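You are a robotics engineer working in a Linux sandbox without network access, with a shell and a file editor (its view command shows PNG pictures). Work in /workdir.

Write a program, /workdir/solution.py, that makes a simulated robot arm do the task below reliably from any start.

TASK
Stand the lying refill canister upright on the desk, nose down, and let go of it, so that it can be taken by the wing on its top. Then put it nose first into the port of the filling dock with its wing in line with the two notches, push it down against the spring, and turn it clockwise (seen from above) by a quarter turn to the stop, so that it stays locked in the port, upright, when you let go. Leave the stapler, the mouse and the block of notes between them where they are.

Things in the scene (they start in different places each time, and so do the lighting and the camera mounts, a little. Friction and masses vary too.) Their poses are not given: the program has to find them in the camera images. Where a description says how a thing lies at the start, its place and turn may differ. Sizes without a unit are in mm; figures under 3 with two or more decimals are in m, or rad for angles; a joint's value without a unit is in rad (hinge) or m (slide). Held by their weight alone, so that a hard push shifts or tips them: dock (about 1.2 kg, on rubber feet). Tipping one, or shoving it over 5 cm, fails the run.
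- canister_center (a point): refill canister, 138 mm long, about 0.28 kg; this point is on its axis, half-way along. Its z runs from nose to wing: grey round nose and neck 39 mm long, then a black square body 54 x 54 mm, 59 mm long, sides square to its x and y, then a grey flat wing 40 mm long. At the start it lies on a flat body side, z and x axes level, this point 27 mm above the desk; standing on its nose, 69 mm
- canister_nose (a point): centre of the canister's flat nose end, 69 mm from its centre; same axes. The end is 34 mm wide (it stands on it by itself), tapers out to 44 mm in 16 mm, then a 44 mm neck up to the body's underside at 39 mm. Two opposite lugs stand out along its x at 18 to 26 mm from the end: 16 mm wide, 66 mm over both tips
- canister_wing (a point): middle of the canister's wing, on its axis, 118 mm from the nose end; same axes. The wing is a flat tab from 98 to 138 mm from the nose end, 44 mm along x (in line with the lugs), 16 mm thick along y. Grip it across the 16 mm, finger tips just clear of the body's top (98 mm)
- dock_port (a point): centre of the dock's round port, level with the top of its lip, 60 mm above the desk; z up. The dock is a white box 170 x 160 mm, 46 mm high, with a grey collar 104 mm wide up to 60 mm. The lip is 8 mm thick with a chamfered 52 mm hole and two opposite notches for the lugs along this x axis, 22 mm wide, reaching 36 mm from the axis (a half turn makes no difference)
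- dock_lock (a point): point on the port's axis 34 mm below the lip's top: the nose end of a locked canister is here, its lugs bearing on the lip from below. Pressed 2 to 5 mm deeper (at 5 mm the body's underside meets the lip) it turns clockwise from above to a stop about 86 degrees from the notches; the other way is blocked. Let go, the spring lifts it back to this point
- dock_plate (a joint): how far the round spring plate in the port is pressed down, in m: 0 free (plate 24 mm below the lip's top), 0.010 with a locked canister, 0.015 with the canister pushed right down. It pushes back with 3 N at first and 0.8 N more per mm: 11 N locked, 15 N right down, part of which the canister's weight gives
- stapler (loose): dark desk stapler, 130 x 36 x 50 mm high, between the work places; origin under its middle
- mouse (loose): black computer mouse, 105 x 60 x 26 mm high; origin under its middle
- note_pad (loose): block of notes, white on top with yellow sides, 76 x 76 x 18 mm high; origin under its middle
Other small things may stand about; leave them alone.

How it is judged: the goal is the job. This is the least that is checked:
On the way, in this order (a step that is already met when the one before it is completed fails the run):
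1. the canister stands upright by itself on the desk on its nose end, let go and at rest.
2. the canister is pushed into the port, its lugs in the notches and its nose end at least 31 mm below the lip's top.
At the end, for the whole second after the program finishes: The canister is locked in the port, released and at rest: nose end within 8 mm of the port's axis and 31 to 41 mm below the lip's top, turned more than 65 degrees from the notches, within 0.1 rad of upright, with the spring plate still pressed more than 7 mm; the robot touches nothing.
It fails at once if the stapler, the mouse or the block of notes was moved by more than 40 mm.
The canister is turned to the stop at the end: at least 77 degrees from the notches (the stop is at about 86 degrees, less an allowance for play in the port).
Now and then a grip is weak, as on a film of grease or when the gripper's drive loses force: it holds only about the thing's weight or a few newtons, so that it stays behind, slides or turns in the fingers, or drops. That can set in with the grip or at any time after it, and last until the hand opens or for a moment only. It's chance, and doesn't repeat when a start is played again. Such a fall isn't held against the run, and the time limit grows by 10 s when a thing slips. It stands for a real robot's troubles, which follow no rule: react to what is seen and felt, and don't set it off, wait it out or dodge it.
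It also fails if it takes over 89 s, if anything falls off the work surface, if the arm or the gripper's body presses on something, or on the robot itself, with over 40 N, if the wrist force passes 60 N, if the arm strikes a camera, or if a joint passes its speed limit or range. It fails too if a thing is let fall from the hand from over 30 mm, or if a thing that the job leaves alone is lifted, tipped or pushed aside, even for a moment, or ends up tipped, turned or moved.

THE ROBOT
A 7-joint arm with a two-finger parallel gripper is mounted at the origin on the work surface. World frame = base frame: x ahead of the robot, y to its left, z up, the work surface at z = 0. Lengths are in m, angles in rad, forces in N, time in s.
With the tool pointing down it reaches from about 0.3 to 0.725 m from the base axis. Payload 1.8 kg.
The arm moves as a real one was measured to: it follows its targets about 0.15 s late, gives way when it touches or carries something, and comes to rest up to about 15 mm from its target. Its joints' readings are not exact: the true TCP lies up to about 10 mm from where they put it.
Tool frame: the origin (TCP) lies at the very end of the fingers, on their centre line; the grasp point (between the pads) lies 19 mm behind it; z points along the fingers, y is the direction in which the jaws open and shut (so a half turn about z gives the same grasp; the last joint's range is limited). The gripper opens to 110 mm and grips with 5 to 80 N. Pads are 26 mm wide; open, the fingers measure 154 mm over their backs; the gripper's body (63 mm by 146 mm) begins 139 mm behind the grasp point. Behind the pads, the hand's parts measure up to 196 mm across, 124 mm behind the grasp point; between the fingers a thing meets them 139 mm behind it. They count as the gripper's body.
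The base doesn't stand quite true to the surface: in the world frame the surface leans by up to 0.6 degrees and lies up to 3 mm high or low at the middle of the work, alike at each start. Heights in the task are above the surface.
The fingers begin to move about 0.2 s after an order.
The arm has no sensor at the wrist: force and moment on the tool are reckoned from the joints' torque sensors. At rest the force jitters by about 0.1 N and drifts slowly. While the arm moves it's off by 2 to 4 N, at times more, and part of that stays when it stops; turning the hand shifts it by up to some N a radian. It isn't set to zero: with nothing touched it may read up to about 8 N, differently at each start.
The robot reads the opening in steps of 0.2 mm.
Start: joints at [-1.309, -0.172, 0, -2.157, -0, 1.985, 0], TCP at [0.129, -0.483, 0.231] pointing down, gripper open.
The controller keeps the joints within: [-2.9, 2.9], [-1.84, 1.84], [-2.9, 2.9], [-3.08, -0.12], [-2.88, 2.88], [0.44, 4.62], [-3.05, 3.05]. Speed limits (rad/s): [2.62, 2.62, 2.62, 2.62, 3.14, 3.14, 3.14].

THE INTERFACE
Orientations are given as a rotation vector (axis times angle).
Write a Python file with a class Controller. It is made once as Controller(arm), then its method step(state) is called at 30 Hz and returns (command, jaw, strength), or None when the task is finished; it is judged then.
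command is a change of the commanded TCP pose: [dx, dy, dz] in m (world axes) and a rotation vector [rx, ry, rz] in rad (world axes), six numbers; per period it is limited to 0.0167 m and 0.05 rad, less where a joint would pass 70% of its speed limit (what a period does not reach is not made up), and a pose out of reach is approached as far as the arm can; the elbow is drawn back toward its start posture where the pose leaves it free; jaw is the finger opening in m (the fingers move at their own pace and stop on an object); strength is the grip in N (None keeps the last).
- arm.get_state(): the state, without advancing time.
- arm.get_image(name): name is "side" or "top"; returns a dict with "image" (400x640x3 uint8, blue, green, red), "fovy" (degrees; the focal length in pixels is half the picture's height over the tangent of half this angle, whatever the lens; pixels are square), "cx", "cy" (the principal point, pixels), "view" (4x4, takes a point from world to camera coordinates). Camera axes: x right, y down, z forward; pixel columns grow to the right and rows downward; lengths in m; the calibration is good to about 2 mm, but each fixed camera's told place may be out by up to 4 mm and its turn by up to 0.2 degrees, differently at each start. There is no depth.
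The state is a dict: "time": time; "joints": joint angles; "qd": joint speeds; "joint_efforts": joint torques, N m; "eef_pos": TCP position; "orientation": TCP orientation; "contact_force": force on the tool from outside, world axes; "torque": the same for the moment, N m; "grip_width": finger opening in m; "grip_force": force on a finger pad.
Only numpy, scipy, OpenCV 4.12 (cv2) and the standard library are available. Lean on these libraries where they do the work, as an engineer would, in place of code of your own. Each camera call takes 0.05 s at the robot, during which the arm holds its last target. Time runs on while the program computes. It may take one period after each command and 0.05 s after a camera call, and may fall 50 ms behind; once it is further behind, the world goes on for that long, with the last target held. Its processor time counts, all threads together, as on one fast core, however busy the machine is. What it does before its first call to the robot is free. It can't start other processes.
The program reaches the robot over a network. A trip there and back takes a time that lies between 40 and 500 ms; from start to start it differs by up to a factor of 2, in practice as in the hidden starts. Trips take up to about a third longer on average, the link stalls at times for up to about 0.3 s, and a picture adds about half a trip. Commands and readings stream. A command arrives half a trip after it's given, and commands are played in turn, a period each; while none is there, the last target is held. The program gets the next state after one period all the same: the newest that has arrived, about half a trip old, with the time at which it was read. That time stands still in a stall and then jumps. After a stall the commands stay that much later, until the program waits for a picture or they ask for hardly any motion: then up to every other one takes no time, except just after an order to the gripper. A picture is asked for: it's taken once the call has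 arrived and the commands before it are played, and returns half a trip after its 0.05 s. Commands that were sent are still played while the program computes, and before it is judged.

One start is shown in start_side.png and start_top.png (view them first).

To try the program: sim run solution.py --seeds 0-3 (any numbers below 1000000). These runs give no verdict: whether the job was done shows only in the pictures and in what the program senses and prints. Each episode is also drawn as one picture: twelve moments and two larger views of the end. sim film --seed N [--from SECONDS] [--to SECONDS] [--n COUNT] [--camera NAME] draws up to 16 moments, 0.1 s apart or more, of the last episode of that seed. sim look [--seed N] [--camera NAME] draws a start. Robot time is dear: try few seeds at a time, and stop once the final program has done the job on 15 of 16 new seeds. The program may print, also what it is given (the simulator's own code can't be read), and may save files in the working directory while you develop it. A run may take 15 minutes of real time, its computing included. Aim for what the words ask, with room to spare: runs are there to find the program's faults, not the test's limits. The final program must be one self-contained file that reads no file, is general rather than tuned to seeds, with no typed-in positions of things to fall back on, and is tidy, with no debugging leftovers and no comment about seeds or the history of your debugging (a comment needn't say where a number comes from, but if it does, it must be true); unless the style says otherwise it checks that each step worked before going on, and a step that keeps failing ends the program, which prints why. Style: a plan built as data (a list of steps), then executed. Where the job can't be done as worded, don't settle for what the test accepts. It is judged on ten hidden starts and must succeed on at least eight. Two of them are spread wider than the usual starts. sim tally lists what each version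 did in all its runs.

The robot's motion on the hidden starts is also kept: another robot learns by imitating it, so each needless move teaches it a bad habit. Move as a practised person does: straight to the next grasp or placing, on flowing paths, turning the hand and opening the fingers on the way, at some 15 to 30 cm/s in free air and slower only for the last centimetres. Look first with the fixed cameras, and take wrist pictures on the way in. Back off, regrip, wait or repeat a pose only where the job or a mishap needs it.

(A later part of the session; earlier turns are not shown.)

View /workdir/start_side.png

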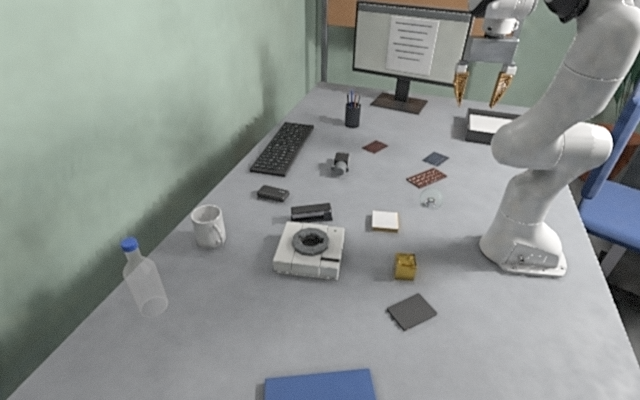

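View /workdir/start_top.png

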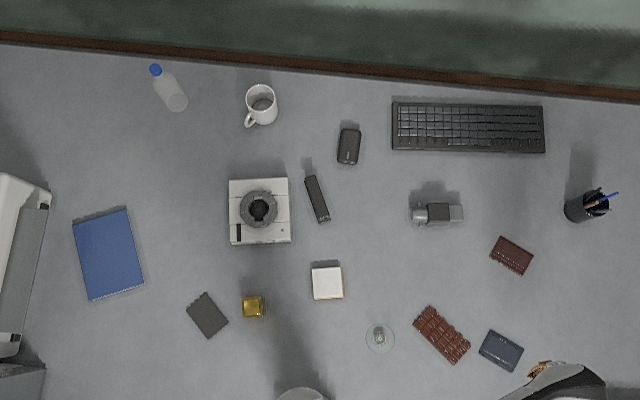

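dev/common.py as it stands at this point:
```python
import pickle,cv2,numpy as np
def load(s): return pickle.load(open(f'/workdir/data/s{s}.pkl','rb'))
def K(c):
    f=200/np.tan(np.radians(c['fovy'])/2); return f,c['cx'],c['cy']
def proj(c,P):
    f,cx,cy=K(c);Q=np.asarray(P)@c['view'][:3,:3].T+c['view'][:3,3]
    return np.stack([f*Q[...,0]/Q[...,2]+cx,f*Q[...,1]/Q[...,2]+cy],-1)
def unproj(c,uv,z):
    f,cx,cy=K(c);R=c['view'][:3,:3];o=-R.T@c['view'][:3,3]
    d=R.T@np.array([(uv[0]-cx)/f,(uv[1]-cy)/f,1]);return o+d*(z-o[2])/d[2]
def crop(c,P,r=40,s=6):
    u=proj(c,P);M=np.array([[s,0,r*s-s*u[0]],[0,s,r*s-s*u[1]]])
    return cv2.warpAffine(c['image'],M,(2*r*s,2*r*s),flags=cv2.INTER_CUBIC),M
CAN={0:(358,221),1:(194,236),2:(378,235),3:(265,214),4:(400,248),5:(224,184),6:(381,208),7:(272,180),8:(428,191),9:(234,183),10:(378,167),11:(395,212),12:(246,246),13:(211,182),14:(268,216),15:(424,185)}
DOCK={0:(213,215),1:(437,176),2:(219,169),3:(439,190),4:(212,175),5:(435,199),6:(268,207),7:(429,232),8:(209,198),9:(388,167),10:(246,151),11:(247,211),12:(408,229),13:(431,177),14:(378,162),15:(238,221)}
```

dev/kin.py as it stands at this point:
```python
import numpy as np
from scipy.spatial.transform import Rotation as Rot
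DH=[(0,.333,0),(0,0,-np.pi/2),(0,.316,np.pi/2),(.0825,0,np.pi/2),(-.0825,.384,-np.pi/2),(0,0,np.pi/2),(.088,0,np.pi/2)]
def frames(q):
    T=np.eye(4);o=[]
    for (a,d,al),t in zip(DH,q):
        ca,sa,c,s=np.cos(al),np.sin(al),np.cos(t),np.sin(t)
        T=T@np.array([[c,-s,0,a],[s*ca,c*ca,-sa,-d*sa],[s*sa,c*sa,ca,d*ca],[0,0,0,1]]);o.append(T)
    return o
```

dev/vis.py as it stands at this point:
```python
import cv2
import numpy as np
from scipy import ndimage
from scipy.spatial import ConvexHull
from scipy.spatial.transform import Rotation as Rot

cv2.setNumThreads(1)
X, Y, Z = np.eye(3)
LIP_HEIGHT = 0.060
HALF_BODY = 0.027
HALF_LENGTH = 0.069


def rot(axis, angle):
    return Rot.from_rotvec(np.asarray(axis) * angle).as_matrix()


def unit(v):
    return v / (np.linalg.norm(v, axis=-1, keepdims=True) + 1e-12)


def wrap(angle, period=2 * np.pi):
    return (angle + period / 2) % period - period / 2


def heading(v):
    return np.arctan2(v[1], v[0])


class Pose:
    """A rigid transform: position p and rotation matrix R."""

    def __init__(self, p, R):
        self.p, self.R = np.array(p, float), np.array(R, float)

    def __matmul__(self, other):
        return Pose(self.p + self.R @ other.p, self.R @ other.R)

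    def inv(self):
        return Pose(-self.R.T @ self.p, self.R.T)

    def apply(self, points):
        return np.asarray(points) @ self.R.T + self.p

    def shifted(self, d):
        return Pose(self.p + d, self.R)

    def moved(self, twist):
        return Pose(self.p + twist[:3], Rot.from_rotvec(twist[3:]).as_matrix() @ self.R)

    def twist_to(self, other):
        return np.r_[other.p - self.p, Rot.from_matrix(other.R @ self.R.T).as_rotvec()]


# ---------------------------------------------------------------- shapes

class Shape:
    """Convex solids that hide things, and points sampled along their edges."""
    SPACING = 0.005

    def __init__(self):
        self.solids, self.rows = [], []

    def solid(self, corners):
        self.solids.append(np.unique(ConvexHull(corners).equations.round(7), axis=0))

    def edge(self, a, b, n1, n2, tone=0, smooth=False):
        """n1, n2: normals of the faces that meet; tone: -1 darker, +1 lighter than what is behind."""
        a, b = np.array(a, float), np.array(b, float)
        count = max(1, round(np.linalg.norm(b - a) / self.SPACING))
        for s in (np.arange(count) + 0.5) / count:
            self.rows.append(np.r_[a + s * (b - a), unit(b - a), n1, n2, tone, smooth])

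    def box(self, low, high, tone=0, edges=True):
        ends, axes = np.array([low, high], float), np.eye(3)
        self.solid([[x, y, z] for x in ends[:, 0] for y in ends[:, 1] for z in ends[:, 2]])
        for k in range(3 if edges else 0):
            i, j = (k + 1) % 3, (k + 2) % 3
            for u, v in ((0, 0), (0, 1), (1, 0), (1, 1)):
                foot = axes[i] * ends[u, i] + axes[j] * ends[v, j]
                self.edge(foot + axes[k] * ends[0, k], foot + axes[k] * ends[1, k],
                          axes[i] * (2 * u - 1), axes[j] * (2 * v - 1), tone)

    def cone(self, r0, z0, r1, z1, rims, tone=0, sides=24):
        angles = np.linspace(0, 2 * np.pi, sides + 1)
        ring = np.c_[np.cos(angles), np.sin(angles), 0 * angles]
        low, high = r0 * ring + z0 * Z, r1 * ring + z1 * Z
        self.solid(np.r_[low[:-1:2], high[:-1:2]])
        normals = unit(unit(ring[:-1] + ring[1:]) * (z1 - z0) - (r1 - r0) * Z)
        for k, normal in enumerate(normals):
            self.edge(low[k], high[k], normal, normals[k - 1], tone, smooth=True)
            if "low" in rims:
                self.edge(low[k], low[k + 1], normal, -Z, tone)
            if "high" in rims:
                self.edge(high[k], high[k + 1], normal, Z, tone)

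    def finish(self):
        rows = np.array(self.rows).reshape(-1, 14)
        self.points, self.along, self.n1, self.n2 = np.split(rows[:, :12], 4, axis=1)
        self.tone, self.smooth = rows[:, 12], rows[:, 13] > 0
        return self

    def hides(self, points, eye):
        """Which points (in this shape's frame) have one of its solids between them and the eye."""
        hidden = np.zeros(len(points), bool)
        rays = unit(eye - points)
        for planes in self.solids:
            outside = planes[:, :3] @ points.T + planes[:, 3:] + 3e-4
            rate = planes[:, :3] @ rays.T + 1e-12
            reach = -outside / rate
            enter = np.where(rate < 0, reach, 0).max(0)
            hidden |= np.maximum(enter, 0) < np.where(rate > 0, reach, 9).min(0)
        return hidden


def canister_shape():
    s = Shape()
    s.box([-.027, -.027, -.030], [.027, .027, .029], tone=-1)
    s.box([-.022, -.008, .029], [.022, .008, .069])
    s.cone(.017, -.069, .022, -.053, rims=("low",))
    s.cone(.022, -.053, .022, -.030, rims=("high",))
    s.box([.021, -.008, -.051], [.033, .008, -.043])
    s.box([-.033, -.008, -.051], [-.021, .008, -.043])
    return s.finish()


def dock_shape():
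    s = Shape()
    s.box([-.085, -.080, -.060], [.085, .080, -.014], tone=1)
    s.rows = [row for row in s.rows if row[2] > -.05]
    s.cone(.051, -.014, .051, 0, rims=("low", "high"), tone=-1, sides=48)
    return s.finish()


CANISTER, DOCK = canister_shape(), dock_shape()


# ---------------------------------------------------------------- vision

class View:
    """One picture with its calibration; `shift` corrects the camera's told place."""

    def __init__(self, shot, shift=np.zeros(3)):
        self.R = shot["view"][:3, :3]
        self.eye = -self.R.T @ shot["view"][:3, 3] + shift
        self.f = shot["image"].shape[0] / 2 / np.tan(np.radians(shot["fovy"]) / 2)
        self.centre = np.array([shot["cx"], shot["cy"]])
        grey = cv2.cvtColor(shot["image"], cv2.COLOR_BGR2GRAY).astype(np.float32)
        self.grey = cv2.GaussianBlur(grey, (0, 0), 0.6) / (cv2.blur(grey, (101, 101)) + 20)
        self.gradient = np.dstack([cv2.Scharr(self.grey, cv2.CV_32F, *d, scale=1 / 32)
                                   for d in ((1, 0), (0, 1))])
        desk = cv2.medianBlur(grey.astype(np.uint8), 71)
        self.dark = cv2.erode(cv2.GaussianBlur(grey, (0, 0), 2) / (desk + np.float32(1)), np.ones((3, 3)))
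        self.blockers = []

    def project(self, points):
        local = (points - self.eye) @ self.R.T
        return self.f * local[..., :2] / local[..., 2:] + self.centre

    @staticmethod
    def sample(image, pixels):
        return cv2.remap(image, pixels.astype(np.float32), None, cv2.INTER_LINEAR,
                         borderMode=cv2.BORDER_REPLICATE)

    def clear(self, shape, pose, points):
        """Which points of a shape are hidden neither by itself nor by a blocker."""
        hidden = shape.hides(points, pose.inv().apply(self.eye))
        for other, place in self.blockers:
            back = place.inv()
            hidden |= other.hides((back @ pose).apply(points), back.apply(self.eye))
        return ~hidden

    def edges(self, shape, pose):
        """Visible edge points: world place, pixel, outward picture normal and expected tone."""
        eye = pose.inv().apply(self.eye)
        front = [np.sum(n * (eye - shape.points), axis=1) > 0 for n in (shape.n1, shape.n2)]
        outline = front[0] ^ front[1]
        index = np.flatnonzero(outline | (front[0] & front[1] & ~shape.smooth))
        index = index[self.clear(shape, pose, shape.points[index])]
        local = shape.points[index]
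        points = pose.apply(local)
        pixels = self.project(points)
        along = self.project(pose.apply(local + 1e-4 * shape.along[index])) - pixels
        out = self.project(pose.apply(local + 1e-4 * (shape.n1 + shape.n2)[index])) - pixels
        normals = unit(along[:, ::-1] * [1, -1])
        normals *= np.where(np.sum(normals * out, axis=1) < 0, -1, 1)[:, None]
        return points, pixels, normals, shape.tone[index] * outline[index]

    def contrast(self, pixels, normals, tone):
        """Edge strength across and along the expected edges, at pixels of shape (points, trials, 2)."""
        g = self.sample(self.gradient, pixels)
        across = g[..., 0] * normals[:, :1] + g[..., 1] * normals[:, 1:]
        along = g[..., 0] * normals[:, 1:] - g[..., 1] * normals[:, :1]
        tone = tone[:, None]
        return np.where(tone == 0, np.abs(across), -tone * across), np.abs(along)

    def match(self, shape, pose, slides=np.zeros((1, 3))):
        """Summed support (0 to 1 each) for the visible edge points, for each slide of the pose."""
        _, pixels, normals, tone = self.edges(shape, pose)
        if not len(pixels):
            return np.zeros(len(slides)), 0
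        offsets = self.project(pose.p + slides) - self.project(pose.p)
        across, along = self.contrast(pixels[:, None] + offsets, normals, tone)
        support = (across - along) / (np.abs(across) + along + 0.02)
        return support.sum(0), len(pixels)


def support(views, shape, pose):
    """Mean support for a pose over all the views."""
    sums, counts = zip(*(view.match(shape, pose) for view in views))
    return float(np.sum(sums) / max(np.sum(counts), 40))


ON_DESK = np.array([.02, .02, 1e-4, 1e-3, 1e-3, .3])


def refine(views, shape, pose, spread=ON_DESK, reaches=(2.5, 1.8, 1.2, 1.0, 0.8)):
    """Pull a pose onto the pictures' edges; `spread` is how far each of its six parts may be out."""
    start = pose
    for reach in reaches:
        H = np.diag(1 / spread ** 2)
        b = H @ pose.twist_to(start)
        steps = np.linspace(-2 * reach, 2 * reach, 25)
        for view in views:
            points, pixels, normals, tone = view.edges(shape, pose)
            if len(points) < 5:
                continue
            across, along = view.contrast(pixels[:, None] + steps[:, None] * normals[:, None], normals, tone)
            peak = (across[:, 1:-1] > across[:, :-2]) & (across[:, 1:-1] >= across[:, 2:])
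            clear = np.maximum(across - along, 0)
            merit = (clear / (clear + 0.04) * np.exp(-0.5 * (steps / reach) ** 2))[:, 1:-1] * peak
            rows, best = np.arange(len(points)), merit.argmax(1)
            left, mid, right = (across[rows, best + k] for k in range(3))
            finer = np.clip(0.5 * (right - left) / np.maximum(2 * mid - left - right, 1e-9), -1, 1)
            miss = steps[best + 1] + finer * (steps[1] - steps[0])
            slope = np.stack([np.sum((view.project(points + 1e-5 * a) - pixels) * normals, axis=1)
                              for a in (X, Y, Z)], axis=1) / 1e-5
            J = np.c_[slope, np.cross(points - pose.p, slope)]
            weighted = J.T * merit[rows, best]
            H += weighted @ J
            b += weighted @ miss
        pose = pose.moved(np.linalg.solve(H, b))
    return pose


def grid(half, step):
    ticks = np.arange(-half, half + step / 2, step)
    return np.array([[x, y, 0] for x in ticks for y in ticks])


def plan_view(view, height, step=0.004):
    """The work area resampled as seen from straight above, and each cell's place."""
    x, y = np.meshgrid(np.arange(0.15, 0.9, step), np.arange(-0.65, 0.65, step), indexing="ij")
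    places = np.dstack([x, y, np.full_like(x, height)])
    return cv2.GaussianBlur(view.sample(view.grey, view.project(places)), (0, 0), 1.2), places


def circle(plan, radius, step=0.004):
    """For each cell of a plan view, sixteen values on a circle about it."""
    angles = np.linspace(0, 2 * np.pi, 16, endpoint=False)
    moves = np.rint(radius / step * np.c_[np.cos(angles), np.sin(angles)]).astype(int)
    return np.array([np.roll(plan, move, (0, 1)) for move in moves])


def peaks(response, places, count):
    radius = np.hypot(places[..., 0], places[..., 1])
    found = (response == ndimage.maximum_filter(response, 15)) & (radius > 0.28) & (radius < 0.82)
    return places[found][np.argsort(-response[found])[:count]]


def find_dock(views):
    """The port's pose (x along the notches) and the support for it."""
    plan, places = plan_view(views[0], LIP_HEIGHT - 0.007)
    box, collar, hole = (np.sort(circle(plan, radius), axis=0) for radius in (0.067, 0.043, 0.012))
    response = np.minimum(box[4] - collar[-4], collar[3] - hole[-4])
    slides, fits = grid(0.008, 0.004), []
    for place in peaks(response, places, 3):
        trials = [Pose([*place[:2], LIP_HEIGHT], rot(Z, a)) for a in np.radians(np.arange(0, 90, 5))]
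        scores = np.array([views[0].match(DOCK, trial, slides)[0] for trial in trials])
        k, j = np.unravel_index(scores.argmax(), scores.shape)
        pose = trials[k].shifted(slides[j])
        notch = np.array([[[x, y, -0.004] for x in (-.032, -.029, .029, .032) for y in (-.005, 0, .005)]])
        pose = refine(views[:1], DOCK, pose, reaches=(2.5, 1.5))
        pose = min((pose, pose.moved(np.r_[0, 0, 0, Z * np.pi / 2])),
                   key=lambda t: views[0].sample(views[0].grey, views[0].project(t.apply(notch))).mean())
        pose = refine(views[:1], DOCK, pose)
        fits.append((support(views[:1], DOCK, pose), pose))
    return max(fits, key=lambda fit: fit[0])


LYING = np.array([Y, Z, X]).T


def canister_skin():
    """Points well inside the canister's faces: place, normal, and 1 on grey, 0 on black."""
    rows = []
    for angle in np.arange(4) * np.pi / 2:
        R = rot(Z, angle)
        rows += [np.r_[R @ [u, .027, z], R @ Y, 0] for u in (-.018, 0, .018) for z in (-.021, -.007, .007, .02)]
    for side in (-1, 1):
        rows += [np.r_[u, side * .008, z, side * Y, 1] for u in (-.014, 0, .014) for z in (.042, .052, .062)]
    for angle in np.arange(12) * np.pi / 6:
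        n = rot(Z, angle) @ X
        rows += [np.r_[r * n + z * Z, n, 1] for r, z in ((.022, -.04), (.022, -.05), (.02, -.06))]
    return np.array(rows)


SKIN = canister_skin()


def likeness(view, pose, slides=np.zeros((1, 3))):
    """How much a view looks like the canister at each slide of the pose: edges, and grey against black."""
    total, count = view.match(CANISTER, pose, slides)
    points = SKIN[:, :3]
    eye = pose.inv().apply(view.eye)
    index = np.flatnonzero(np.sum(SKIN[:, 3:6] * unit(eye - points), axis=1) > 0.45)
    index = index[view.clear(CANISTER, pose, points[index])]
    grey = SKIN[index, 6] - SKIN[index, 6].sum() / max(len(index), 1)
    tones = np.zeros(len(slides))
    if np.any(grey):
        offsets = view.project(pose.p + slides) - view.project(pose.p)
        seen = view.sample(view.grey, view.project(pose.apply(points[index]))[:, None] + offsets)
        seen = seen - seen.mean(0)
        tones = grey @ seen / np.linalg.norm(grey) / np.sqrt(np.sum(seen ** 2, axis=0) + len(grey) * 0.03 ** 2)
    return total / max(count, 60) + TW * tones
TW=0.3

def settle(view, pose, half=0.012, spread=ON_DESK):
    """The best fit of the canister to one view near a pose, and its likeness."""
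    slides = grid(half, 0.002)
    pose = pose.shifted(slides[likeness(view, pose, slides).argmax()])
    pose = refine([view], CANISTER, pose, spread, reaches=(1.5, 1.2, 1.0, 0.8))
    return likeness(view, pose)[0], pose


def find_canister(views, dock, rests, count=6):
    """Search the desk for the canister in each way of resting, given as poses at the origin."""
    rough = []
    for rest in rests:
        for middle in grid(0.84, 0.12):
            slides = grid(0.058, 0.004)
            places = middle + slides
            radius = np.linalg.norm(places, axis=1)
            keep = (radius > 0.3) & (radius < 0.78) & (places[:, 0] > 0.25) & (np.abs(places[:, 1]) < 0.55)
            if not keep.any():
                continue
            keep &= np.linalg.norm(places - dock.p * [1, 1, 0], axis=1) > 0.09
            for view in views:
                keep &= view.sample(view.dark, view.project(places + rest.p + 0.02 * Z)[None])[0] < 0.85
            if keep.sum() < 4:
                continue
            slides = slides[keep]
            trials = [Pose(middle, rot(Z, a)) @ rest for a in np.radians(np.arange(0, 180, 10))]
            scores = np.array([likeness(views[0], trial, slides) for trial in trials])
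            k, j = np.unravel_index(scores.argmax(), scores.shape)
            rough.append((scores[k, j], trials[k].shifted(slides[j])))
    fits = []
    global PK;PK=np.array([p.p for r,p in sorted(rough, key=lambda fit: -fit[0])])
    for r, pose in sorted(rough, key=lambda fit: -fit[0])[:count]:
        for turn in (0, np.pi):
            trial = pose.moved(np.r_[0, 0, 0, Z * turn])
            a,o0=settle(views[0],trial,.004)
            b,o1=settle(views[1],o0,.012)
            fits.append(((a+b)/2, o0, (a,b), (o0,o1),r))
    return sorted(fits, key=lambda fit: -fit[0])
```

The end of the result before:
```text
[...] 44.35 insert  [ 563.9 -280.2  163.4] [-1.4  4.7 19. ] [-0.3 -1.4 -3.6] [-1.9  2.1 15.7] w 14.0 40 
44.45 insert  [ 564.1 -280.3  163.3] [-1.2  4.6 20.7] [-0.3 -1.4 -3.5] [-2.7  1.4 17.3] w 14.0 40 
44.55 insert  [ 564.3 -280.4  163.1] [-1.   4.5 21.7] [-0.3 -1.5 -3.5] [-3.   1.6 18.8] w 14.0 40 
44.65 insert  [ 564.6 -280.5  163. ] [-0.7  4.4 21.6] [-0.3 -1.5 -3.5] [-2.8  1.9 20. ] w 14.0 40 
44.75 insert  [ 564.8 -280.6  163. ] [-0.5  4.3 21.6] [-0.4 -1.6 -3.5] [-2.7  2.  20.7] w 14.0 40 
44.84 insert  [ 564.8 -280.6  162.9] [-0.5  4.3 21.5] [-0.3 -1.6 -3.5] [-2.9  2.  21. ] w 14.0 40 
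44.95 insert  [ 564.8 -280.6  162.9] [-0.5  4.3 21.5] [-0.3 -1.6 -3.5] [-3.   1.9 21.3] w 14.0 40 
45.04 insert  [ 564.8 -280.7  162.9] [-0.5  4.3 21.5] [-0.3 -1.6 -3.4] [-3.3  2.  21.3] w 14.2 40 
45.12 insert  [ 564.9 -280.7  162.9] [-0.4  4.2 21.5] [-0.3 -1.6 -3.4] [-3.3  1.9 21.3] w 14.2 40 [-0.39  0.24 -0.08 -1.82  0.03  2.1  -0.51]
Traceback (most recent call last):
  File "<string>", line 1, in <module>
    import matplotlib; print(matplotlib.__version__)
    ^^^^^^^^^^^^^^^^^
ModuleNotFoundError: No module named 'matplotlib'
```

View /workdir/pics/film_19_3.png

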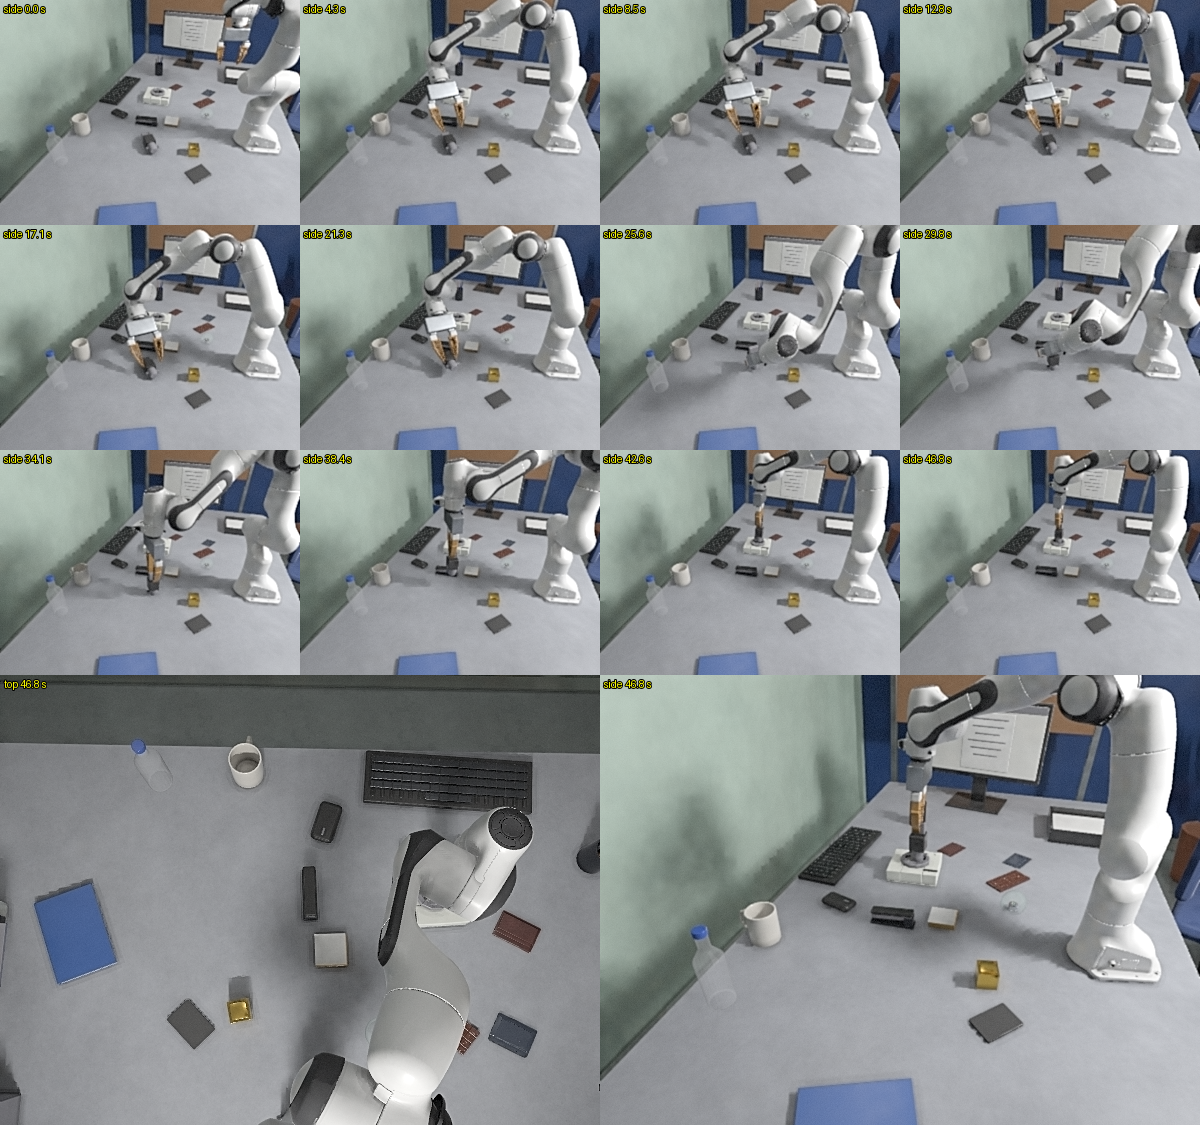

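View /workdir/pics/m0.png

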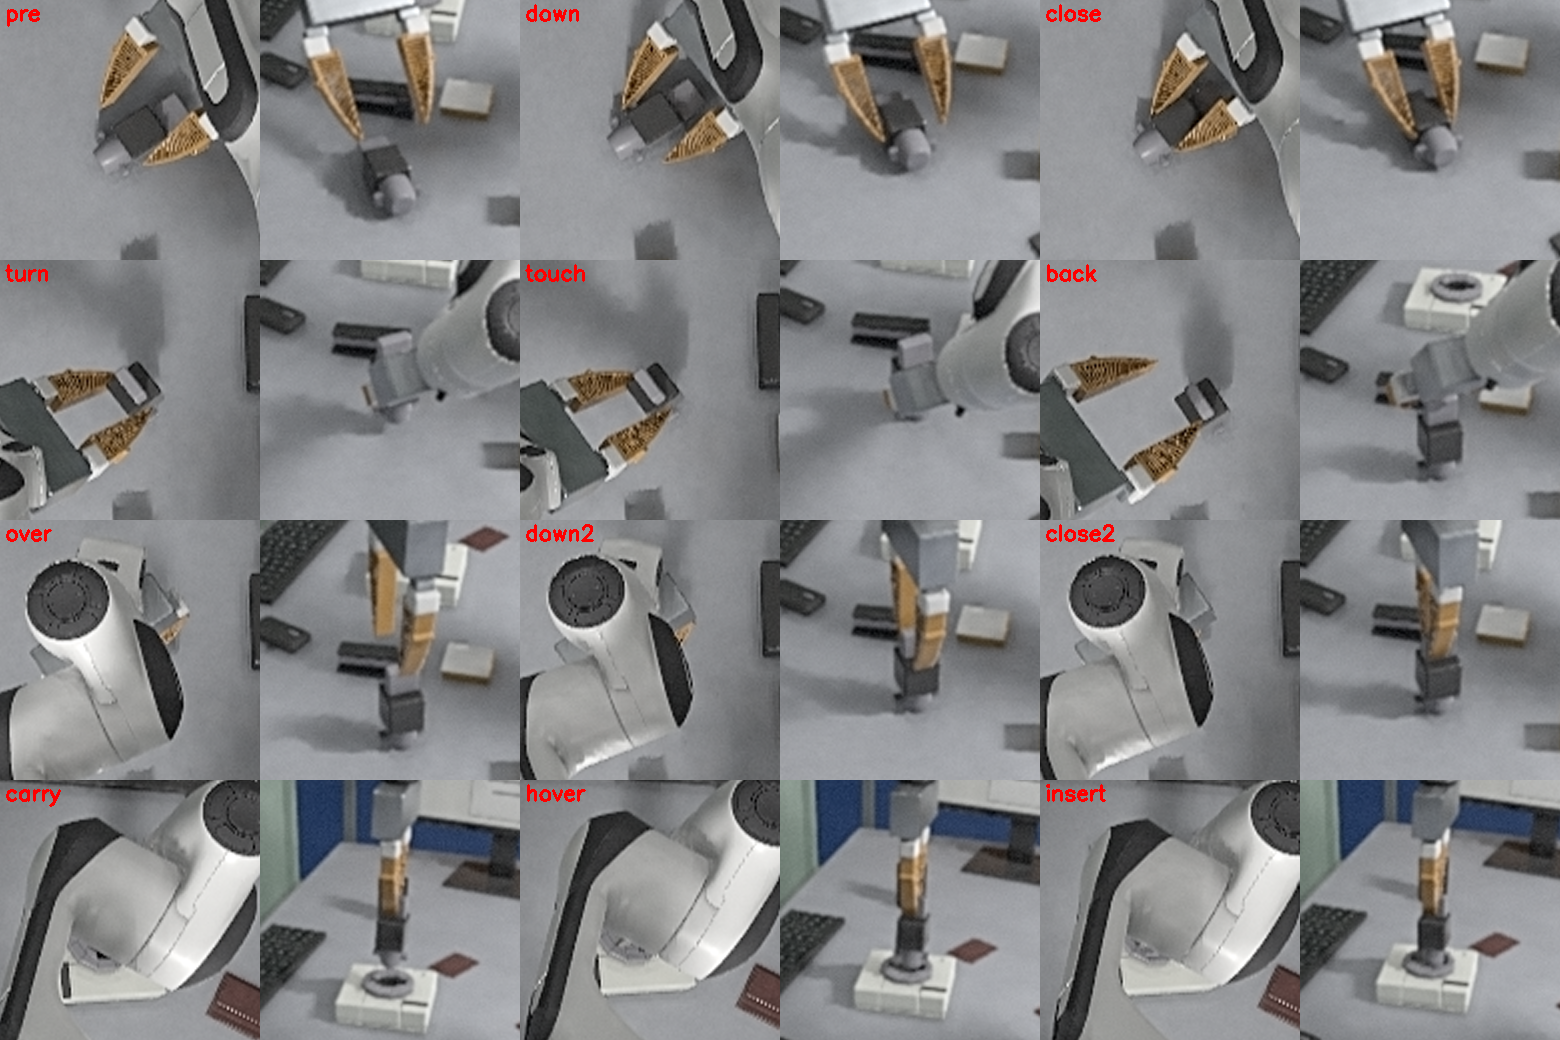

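```bash
cd /workdir/dev; cat > an2.py <<'E'
from common import *;from vis import *;from kin import frames
np.set_printoptions(precision=3,suppress=True,linewidth=200)
L,P=pickle.load(open('../data/exp1.pkl','rb'))
q0=np.array([-1.309,-0.172,0,-2.157,0,1.985,0])
def jac(q):
    F=frames(q);p=F[-1][:3,3]+.3483*F[-1][:3,2]
    return np.array([np.r_[np.cross(f[:3,2],p-f[:3,3]),f[:3,2]] for f in F]).T
A=[];b=[]
for i in range(40,len(L)-10,10):
    if abs(L[i+10]['time']-L[i]['time']-1/3)>.03: continue
    q=L[i+5]['joints'];n=np.linalg.svd(jac(q))[2][-1];n*=np.sign(n[2])
    dq=(L[i+10]['joints']-L[i]['joints'])*3
    if np.linalg.norm(dq-n*(n@dq))<.2: A.append(n*(q0-q));b.append(n@dq)
A=np.array(A);b=np.array(b);w=np.linalg.lstsq(A,b,rcond=None)[0];print(w,np.std(b),np.std(b-A@w))
A[:,[0,6]]=0;w=np.linalg.lstsq(A,b,rcond=None)[0];print(w,np.std(b-A@w))
ims=[]
for k,j in ((1,0),(1,1),(4,0),(6,0),(7,1),(9,1),(11,1),(0,1)):
    tag,p,st=P[k];T=Pose(st['eef_pos'],Rot.from_rotvec(st['orientation']).as_matrix())
    c=p[j];im,M=crop(c,T.apply([0,0,-.06]),40,5);w=st['grip_width']/2
    for s in(-1,1):
        for z in np.arange(0,-.161,-.02):
            for x in(-.013,.013):
                cv2.circle(im,tuple(int(round(a)) for a in M@[*proj(c,T.apply([x,s*w,z])),1]),2,(255,0,0),-1)
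    f=cv2.GaussianBlur(im.astype('f'),(0,0),2);o=(f[...,2]-f[...,0])/(f[...,2]+f[...,0]+30)
    ims.append(np.vstack([im,cv2.cvtColor(np.clip(o*500,0,255).astype('u1'),cv2.COLOR_GRAY2BGR)]))
cv2.imwrite('../pics/m0.png',np.vstack([np.hstack(ims[:4]),np.hstack(ims[4:])]))
E
python3 an2.py
```

View /workdir/pics/m0.png

```text
[ 0.002  0.244  0.606 -8.699  0.771  2.304 -0.043] 0.06773593379730533 0.008868460191137299
[ 0.     0.092  0.619 -7.846  0.718  2.385  0.   ] 0.008919436289679965
```

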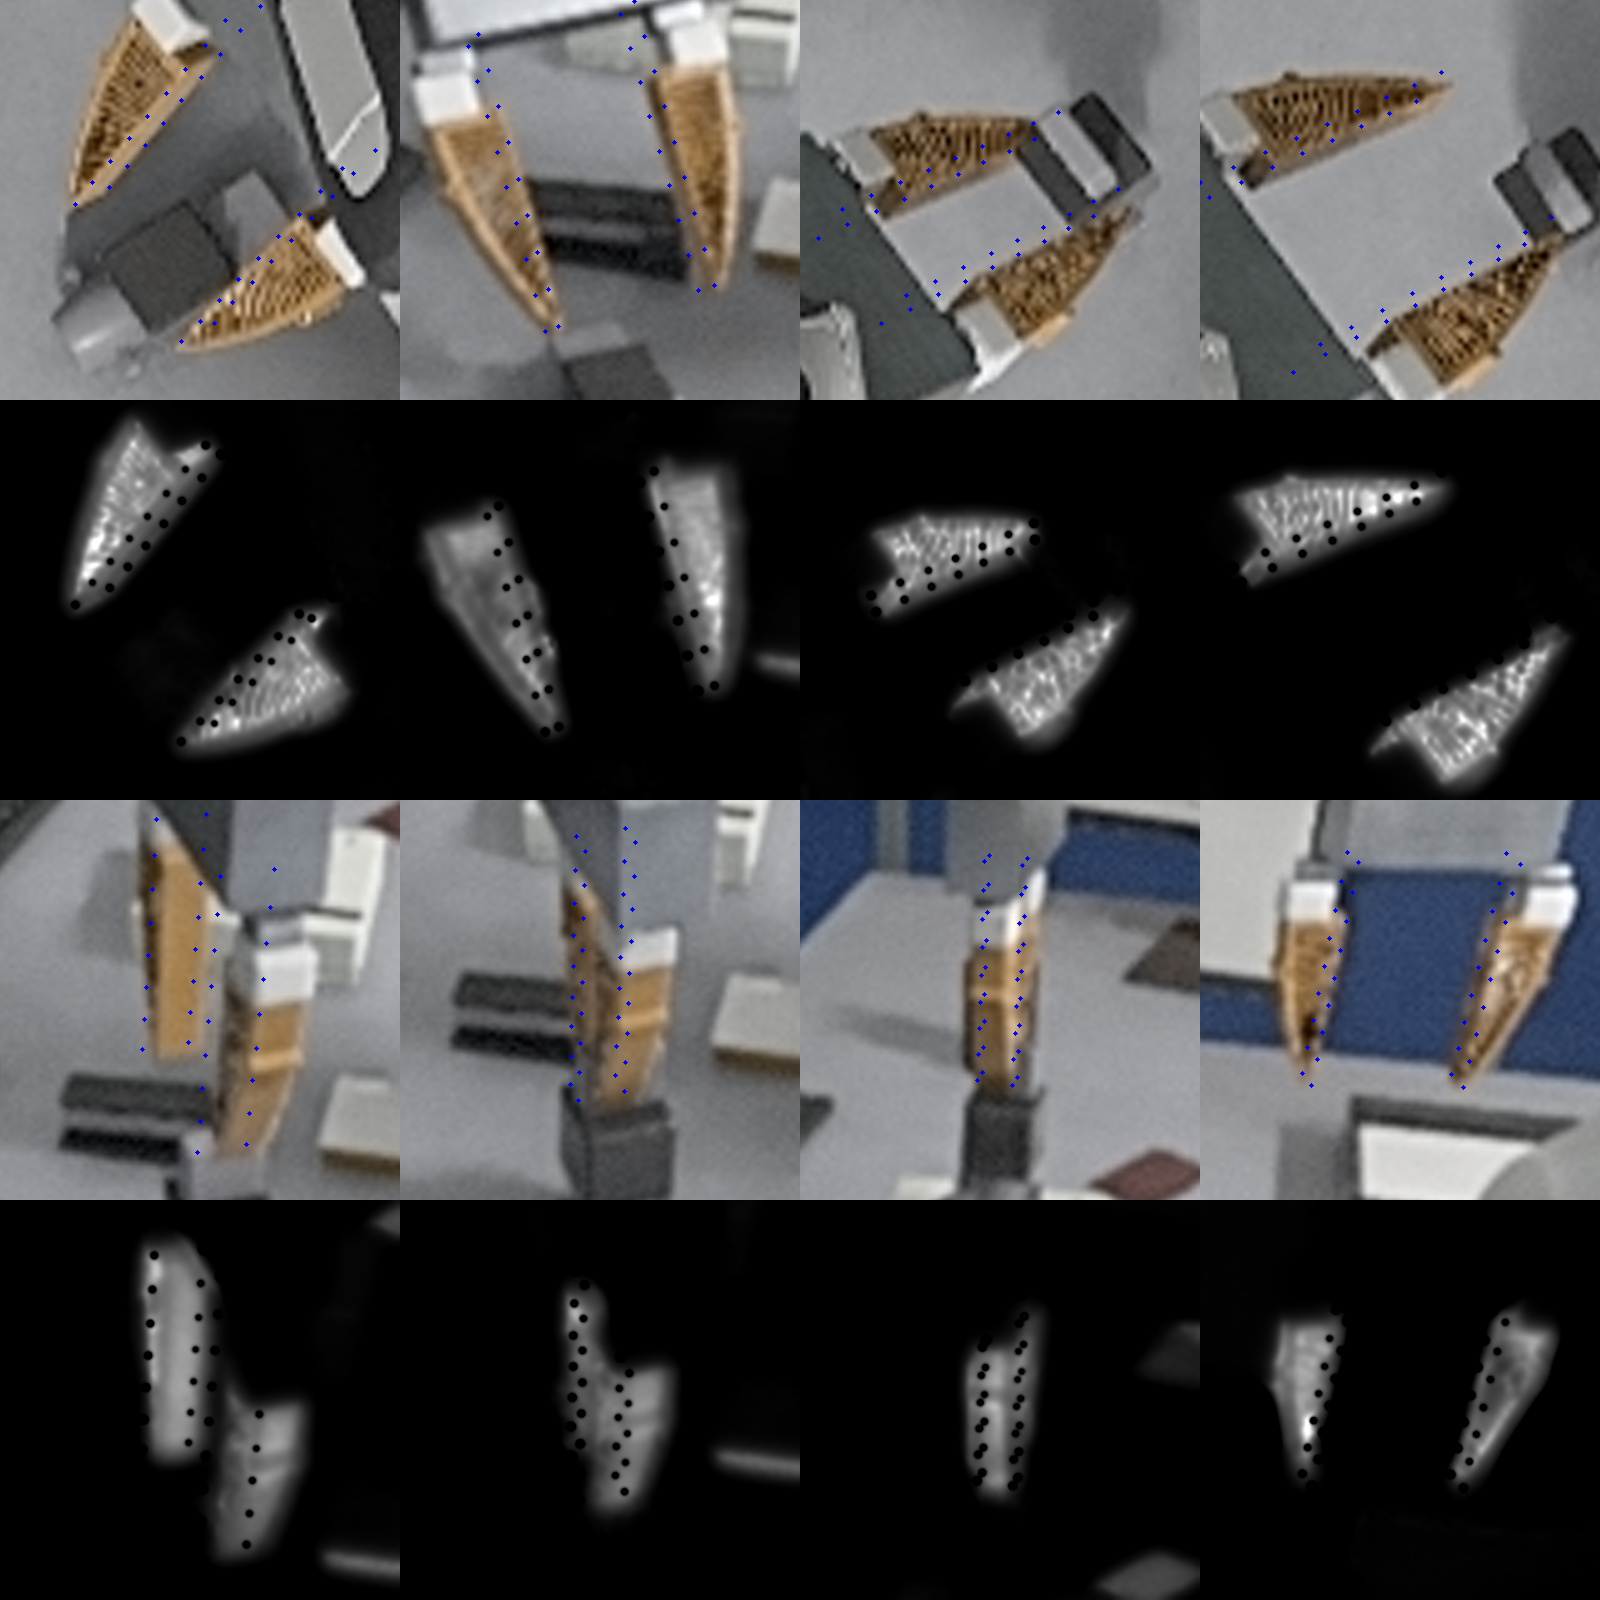

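```bash
cd /workdir/dev; cat > an3.py <<'E'
from common import *;from vis import *
from scipy.optimize import minimize
np.set_printoptions(precision=1,suppress=True,linewidth=200)
L,P=pickle.load(open('../data/exp1.pkl','rb'))
items=[]
def add(c,st):
    T=Pose(st['eef_pos'],Rot.from_rotvec(st['orientation']).as_matrix())
    im,M=crop(c,T.apply([0,0,-.06]),40,4);f=im.astype('f')
    o=np.clip(((f[...,2]-f[...,0])/(f[...,2]+f[...,0]+30)-.03)/.17,0,1);items.append((c,T,st['grip_width']/2,M,o))
for k,j in ((1,0),(1,1),(2,0),(6,0),(7,1),(9,1),(11,1),(0,1)): add(P[k][1][j],P[k][2])
def render(it,p):
    c,T,w,M,o=it;m=np.zeros(o.shape,'u1');t0,yb,zb,y1,z1,wx=p/1e3
    for s in(-1,1):
        for prof in ([(0,0),(t0,0),(yb,zb),(y1,z1),(0,z1)],):
            u=proj(c,T.apply([[x,s*(w+y),z] for y,z in prof for x in(-wx,wx)]))@M[:,:2].T+M[:,2]
            cv2.fillConvexPoly(m,cv2.convexHull(np.rint(u*16).astype('i')),255,cv2.LINE_AA,4)
    return cv2.GaussianBlur(m.astype('f')/255,(0,0),3)
def cost(p):
    return sum(cv2.matchTemplate(it[4],render(it,p)[24:-24,24:-24].copy(),cv2.TM_SQDIFF).min() for it in items)
r=minimize(cost,[3,31,-72,36,-100,13],method='Nelder-Mead',options=dict(maxfev=400,initial_simplex=np.array([3,31,-72,36,-100,13])+np.r_[np.zeros((1,6)),np.eye(6)*3]));print(r.x,r.fun)
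ims=[]
for it in items:
    m=render(it,r.x);l=np.array(cv2.minMaxLoc(cv2.matchTemplate(it[4],m[24:-24,24:-24].copy(),cv2.TM_SQDIFF))[2])-24;print(l/4)
    ims.append((np.dstack([it[4],it[4],np.roll(m,l,(1,0))])*255).astype('u1'))
cv2.imwrite('../pics/m0.png',np.vstack([np.hstack(ims[:4]),np.hstack(ims[4:])]))
E
python3 an3.py
```

View /workdir/pics/m0.png

```text
[   4.6   37.5  -73.2   39.1 -105.1   10. ] 10611.302734375
[-1.2  1.2]
[ 0.  -3.2]
[-1.2  1. ]
[1.8 2.2]
[2.5 1.8]
[2.2 2.2]
[0.  1.5]
[ 0.2 -1.5]
```

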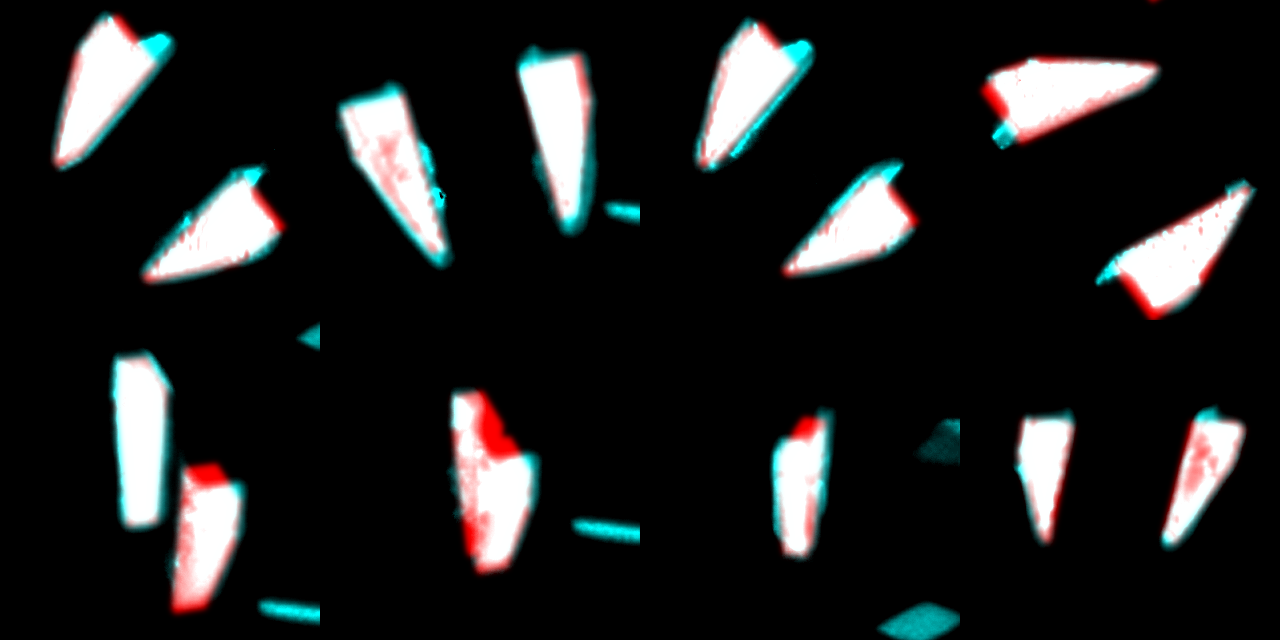

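```bash
cd /workdir; cat > solution.py <<'E'
"""Stand the refill canister up, take it by its wing and lock it into the filling dock.

Things are found by fitting their known shapes to the two fixed cameras. All
places are kept in the scene frame: x and y as the top camera has them, z above
the desk. The orange fingers show how far the arm's own readings are off from
that frame. The job is a list of steps (see PLANS); each step checks its result,
and after a mishap the canister is looked for again and a new list is made.
"""
from collections import Counter, deque, namedtuple
from itertools import product

import cv2
import numpy as np
from scipy import ndimage
from scipy.spatial import ConvexHull
from scipy.spatial.transform import Rotation as Rot
from scipy.spatial.transform import Slerp

cv2.setNumThreads(1)

DT = 1 / 30
X, Y, Z = np.eye(3)

HALF_LENGTH = 0.069         # canister centre to its nose end, and to the wing's end
HALF_BODY = 0.027
BODY_TOP = 0.029            # above the canister's centre
LIP_HEIGHT = 0.060
LUGS_ON_LIP = 0.018         # depths of the nose end below the lip's top
ON_PLATE = 0.024
LOCKED = 0.034
RIGHT_DOWN = 0.039
STOP_ANGLE = np.radians(86)

PAD_OFFSET = 0.019          # grasp point behind the TCP
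TIP_CLEARANCE = 0.006       # finger tips above the body's top when holding the wing
BODY_OPENING = 0.090
WING_OPENING = 0.060
GRIP = 50.0

FAST, NEAR, SLOW = 0.28, 0.12, 0.04     # m/s
TURN_RATE = 1.0                         # rad/s
BUMP_FORCE = 18.0
PRESS_FORCE = 18.0
STOP_TORQUE = 0.6

GOOD_LIKENESS = 0.40
MAX_TRIES = 4
TIME_LIMIT = 87.0


class Mishap(Exception):
    """A step's check failed."""


# ------------------------------------------------------------------ geometry

def rot(axis, angle):
    return Rot.from_rotvec(np.asarray(axis) * angle).as_matrix()


def unit(v):
    return v / (np.linalg.norm(v, axis=-1, keepdims=True) + 1e-12)


def flat(v):
    return v * np.array([1, 1, 0])


def wrap(angle, period=2 * np.pi):
    return (angle + period / 2) % period - period / 2


def heading(v):
    return np.arctan2(v[1], v[0])


def grid(half, step, u=X, v=Y):
    ticks = np.arange(-half, half + step / 2, step)
    return (ticks[:, None, None] * u + ticks[:, None] * v).reshape(-1, 3)


def corners(low, high):
    return np.array(list(product(*zip(low, high))), float)


class Pose:
    """A rigid transform: position p and rotation matrix R."""

    def __init__(self, p, R):
        self.p, self.R = np.array(p, float), np.array(R, float)

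    def __matmul__(self, other):
        return Pose(self.p + self.R @ other.p, self.R @ other.R)

    def inv(self):
        return Pose(-self.R.T @ self.p, self.R.T)

    def apply(self, points):
        return np.asarray(points) @ self.R.T + self.p

    def shifted(self, d):
        return Pose(self.p + d, self.R)

    def at_height(self, z):
        return Pose([*self.p[:2], z], self.R)

    def turned(self, axis, angle):
        return Pose(self.p, rot(axis, angle) @ self.R)

    def moved(self, twist):
        return Pose(self.p + twist[:3], rot(twist[3:], 1) @ self.R)

    def twist_to(self, other):
        return np.r_[other.p - self.p, Rot.from_matrix(other.R @ self.R.T).as_rotvec()]

    def towards(self, other, share):
        return self.moved(share * self.twist_to(other))


def tool_pose(tip, along, jaw):
    jaw = unit(jaw - along * (jaw @ along))
    return Pose(tip, np.array([np.cross(jaw, along), jaw, along]).T)


def tilt(canister):
    return np.arccos(np.clip(canister.R[2, 2], -1, 1))


def righted(canister):
    """The same place, turned upright the shortest way."""
    return canister.turned(unit(np.cross(canister.R[:, 2], Z)), tilt(canister))


# -------------------------------------------------------------------- shapes

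class Shape:
    """Convex solids that hide things, and points sampled along their edges."""
    SPACING = 0.005

    def __init__(self):
        self.hulls, self.rows = [], []

    def edge(self, a, b, n1, n2, tone, smooth=False):
        """n1, n2: normals of the faces that meet; tone: -1 darker, +1 lighter than what is behind."""
        count = max(1, round(np.linalg.norm(b - a) / self.SPACING))
        for s in (np.arange(count) + 0.5) / count:
            self.rows.append(np.r_[a + s * (b - a), unit(b - a), n1, n2, tone, smooth])

    def box(self, low, high, tone=0):
        ends, axes = np.array([low, high]), np.eye(3)
        self.hulls.append(corners(low, high))
        for k, u, v in product(range(3), (0, 1), (0, 1)):
            i, j = (k + 1) % 3, (k + 2) % 3
            foot = axes[i] * ends[u, i] + axes[j] * ends[v, j]
            self.edge(foot + axes[k] * ends[0, k], foot + axes[k] * ends[1, k],
                      axes[i] * (2 * u - 1), axes[j] * (2 * v - 1), tone)

    def cone(self, r0, z0, r1, z1, rims, tone=0, sides=24):
        angles = np.linspace(0, 2 * np.pi, sides + 1)
        ring = np.c_[np.cos(angles), np.sin(angles), 0 * angles]
        low, high = r0 * ring + z0 * Z, r1 * ring + z1 * Z
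        self.hulls.append(np.r_[low[:-1:2], high[:-1:2]])
        normals = unit(unit(ring[:-1] + ring[1:]) * (z1 - z0) - (r1 - r0) * Z)
        for k, normal in enumerate(normals):
            self.edge(low[k], high[k], normal, normals[k - 1], tone, smooth=True)
            if "low" in rims:
                self.edge(low[k], low[k + 1], normal, -Z, tone)
            if "high" in rims:
                self.edge(high[k], high[k + 1], normal, Z, tone)

    def finish(self):
        rows = np.array(self.rows)
        self.points, self.along, self.n1, self.n2 = np.split(rows[:, :12], 4, axis=1)
        self.tone, self.smooth = rows[:, 12], rows[:, 13] > 0
        self.solids = [np.unique(ConvexHull(hull).equations.round(7), axis=0) for hull in self.hulls]
        self.corners = np.concatenate(self.hulls)
        return self

    def hides(self, points, eye):
        """Which points (in this shape's frame) have one of its solids between them and the eye."""
        hidden = np.zeros(len(points), bool)
        rays = unit(eye - points)
        for planes in self.solids:
            rate = planes[:, :3] @ rays.T + 1e-12
            reach = -(planes[:, :3] @ points.T + planes[:, 3:] + 3e-4) / rate
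            enter = np.where(rate < 0, reach, 0).max(0)
            hidden |= np.maximum(enter, 0) < np.where(rate > 0, reach, np.inf).min(0)
        return hidden


def canister_shape():
    shape = Shape()
    shape.box([-.027, -.027, -.030], [.027, .027, .029], tone=-1)
    shape.box([-.022, -.008, .029], [.022, .008, .069])
    shape.cone(.017, -.069, .022, -.053, rims=("low",))
    shape.cone(.022, -.053, .022, -.030, rims=("high",))
    shape.box([.021, -.008, -.051], [.033, .008, -.043])
    shape.box([-.033, -.008, -.051], [-.021, .008, -.043])
    return shape.finish()


def canister_skin():
    """Points well inside the canister's faces: place, normal, and 1 on grey, 0 on black."""
    rows = []
    for k, u, z in product(range(4), (-.018, 0, .018), (-.021, -.007, .007, .020)):
        R = rot(Z, k * np.pi / 2)
        rows.append(np.r_[R @ [u, .027, z], R @ Y, 0])
    for side, u in product((-1, 1), (-.014, 0, .014)):
        rows += [np.r_[u, side * .008, z, side * Y, 1] for z in (.042, .052, .062)]
        rows += [np.r_[u, side * .019, .029, Z, 0], np.r_[u, side * .002, .069, Z, 1]]
    for k, (r, z) in product(range(12), ((.022, -.04), (.022, -.05), (.020, -.06))):
        normal = rot(Z, k * np.pi / 6) @ X
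        rows.append(np.r_[r * normal + z * Z, normal, 1])
    return np.array(rows)


def dock_shape():
    shape = Shape()
    shape.box([-.085, -.080, -.060], [.085, .080, -.014], tone=1)
    shape.rows = [row for row in shape.rows if row[2] > -.05]
    shape.cone(.051, -.014, .051, 0, rims=("low", "high"), tone=-1, sides=48)
    return shape.finish()


CANISTER, SKIN, DOCK = canister_shape(), canister_skin(), dock_shape()
FINGER_OUTLINE = [(0, 0), (.004, 0), (.036, -.073), (.039, -.103), (0, -.103)]
BALL = unit(np.array([d for d in product((-1, 0, 1), repeat=3) if any(d)]))

LYING = Pose(HALF_BODY * Z, np.array([Y, Z, X]).T)
ON_LUG = Pose(0.0295 * Z, rot(Y, 0.08) @ np.array([Z, -Y, X]).T)
STANDING = Pose(HALF_LENGTH * Z, np.eye(3))


def lowest(canister):
    return canister.apply(CANISTER.corners)[:, 2].min()


def resting(canister):
    """The same pose, moved straight up or down to touch the desk."""
    return canister.shifted(-lowest(canister) * Z)


# ---------------------------------------------------------------- kinematics

LINKS = [(0, .333, 0), (0, 0, -1), (0, .316, 1), (.0825, 0, 1), (-.0825, .384, -1), (0, 0, 1), (.088, 0, 1)]
TOOL_LENGTH = 0.3483
Q_LOW = np.array([-2.9, -1.84, -2.9, -3.08, -2.88, 0.44, -3.05])
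Q_HIGH = np.array([2.9, 1.84, 2.9, -0.12, 2.88, 4.62, 3.05])
Q_REST = np.array([-1.309, -0.172, 0, -2.157, 0, 1.985, 0])
ELBOW_PULL = np.array([0, 1, 1, 1, 1, 1, 0]) * 0.12


def joint_frames(q):
    """The seven joint frames for a batch of postures: (postures, 7, 4, 4)."""
    frames, T = [], np.eye(4)
    for (a, d, twist), c, s in zip(LINKS, np.cos(q.T), np.sin(q.T)):
        spin = np.tile(np.eye(4), (len(q), 1, 1))
        spin[:, 0, 0], spin[:, 0, 1], spin[:, 1, 0], spin[:, 1, 1], spin[:, 2, 3] = c, -s, s, c, d
        along = 1 - abs(twist)
        T = T @ np.array([[1, 0, 0, a], [0, along, -twist, 0], [0, twist, along, 0], [0, 0, 0, 1]]) @ spin
        frames.append(T)
    return np.stack(frames, axis=1)


def route_costs(q, start, routes, steps=10):
    """Follow each route (equally long lists of tool poses) as the arm would, and rate it."""
    q = np.tile(q, (len(routes), 1))
    p, R = np.tile(start.p, (len(q), 1)), Rot.from_matrix(np.tile(start.R, (len(q), 1, 1)))
    travel, strain = np.zeros(len(q)), np.zeros(len(q))
    for goals in zip(*routes):
        shift = (np.array([goal.p for goal in goals]) - p) / steps
        turn = Rot.from_rotvec((Rot.from_matrix([goal.R for goal in goals]) * R.inv()).as_rotvec() / steps)
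        for k in range(steps + 2):
            if k < steps:
                p, R = p + shift, turn * R
            frames = joint_frames(q)
            axes, origins = frames[..., :3, 2], frames[..., :3, 3]
            tip = origins[:, 6] + TOOL_LENGTH * axes[:, 6]
            miss = np.c_[p - tip, (R * Rot.from_matrix(frames[:, 6, :3, :3]).inv()).as_rotvec()]
            Jt = np.concatenate([np.cross(axes, tip[:, None] - origins), axes], axis=2)
            J = Jt.transpose(0, 2, 1)
            pull = (ELBOW_PULL * (Q_REST - q))[..., None]
            dq = (pull + Jt @ np.linalg.solve(J @ Jt + 4e-4 * np.eye(6), miss[..., None] - J @ pull))[..., 0]
            q = np.clip(q + np.clip(dq, -0.5, 0.5), Q_LOW, Q_HIGH)
            travel += np.linalg.norm(dq, axis=1)
            margin = np.minimum(q - Q_LOW, Q_HIGH - q).min(1)
            strain = np.maximum(strain, 40 * np.maximum(0.25 - margin, 0)
                                + 8 * np.maximum(q[:, 3] + 1.1, 0)
                                + 60 * np.maximum(0.22 - origins[:, 4:, 2].min(1), 0)
                                + 60 * np.maximum(0.25 - np.linalg.norm(origins[:, 4:, :2], axis=2).min(1), 0))
        strain += 500 * np.maximum(np.linalg.norm(miss[:, :3], axis=1) - 0.003, 0)
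    return travel + strain


def robot_parts(tool, width, q):
    """Convex pieces of the robot: (corner points, whether the piece is an orange finger)."""
    parts = []
    for side in (-1, 1):
        finger = np.array([[x, y, z] for y, z in FINGER_OUTLINE for x in (-.011, .011)])
        for piece, orange in ((finger, True), (corners([-.011, 0, -.122], [.011, .005, -.103]), True),
                              (corners([-.014, .005, -.158], [.014, .042, -.103]), False)):
            parts.append((tool.apply((piece + width / 2 * Y) * [1, side, 1]), orange))
    parts.append((tool.apply(corners([-.032, -.073, -.232], [.032, .073, -.158])), False))
    origins = joint_frames(q[None])[0, :, :3, 3]
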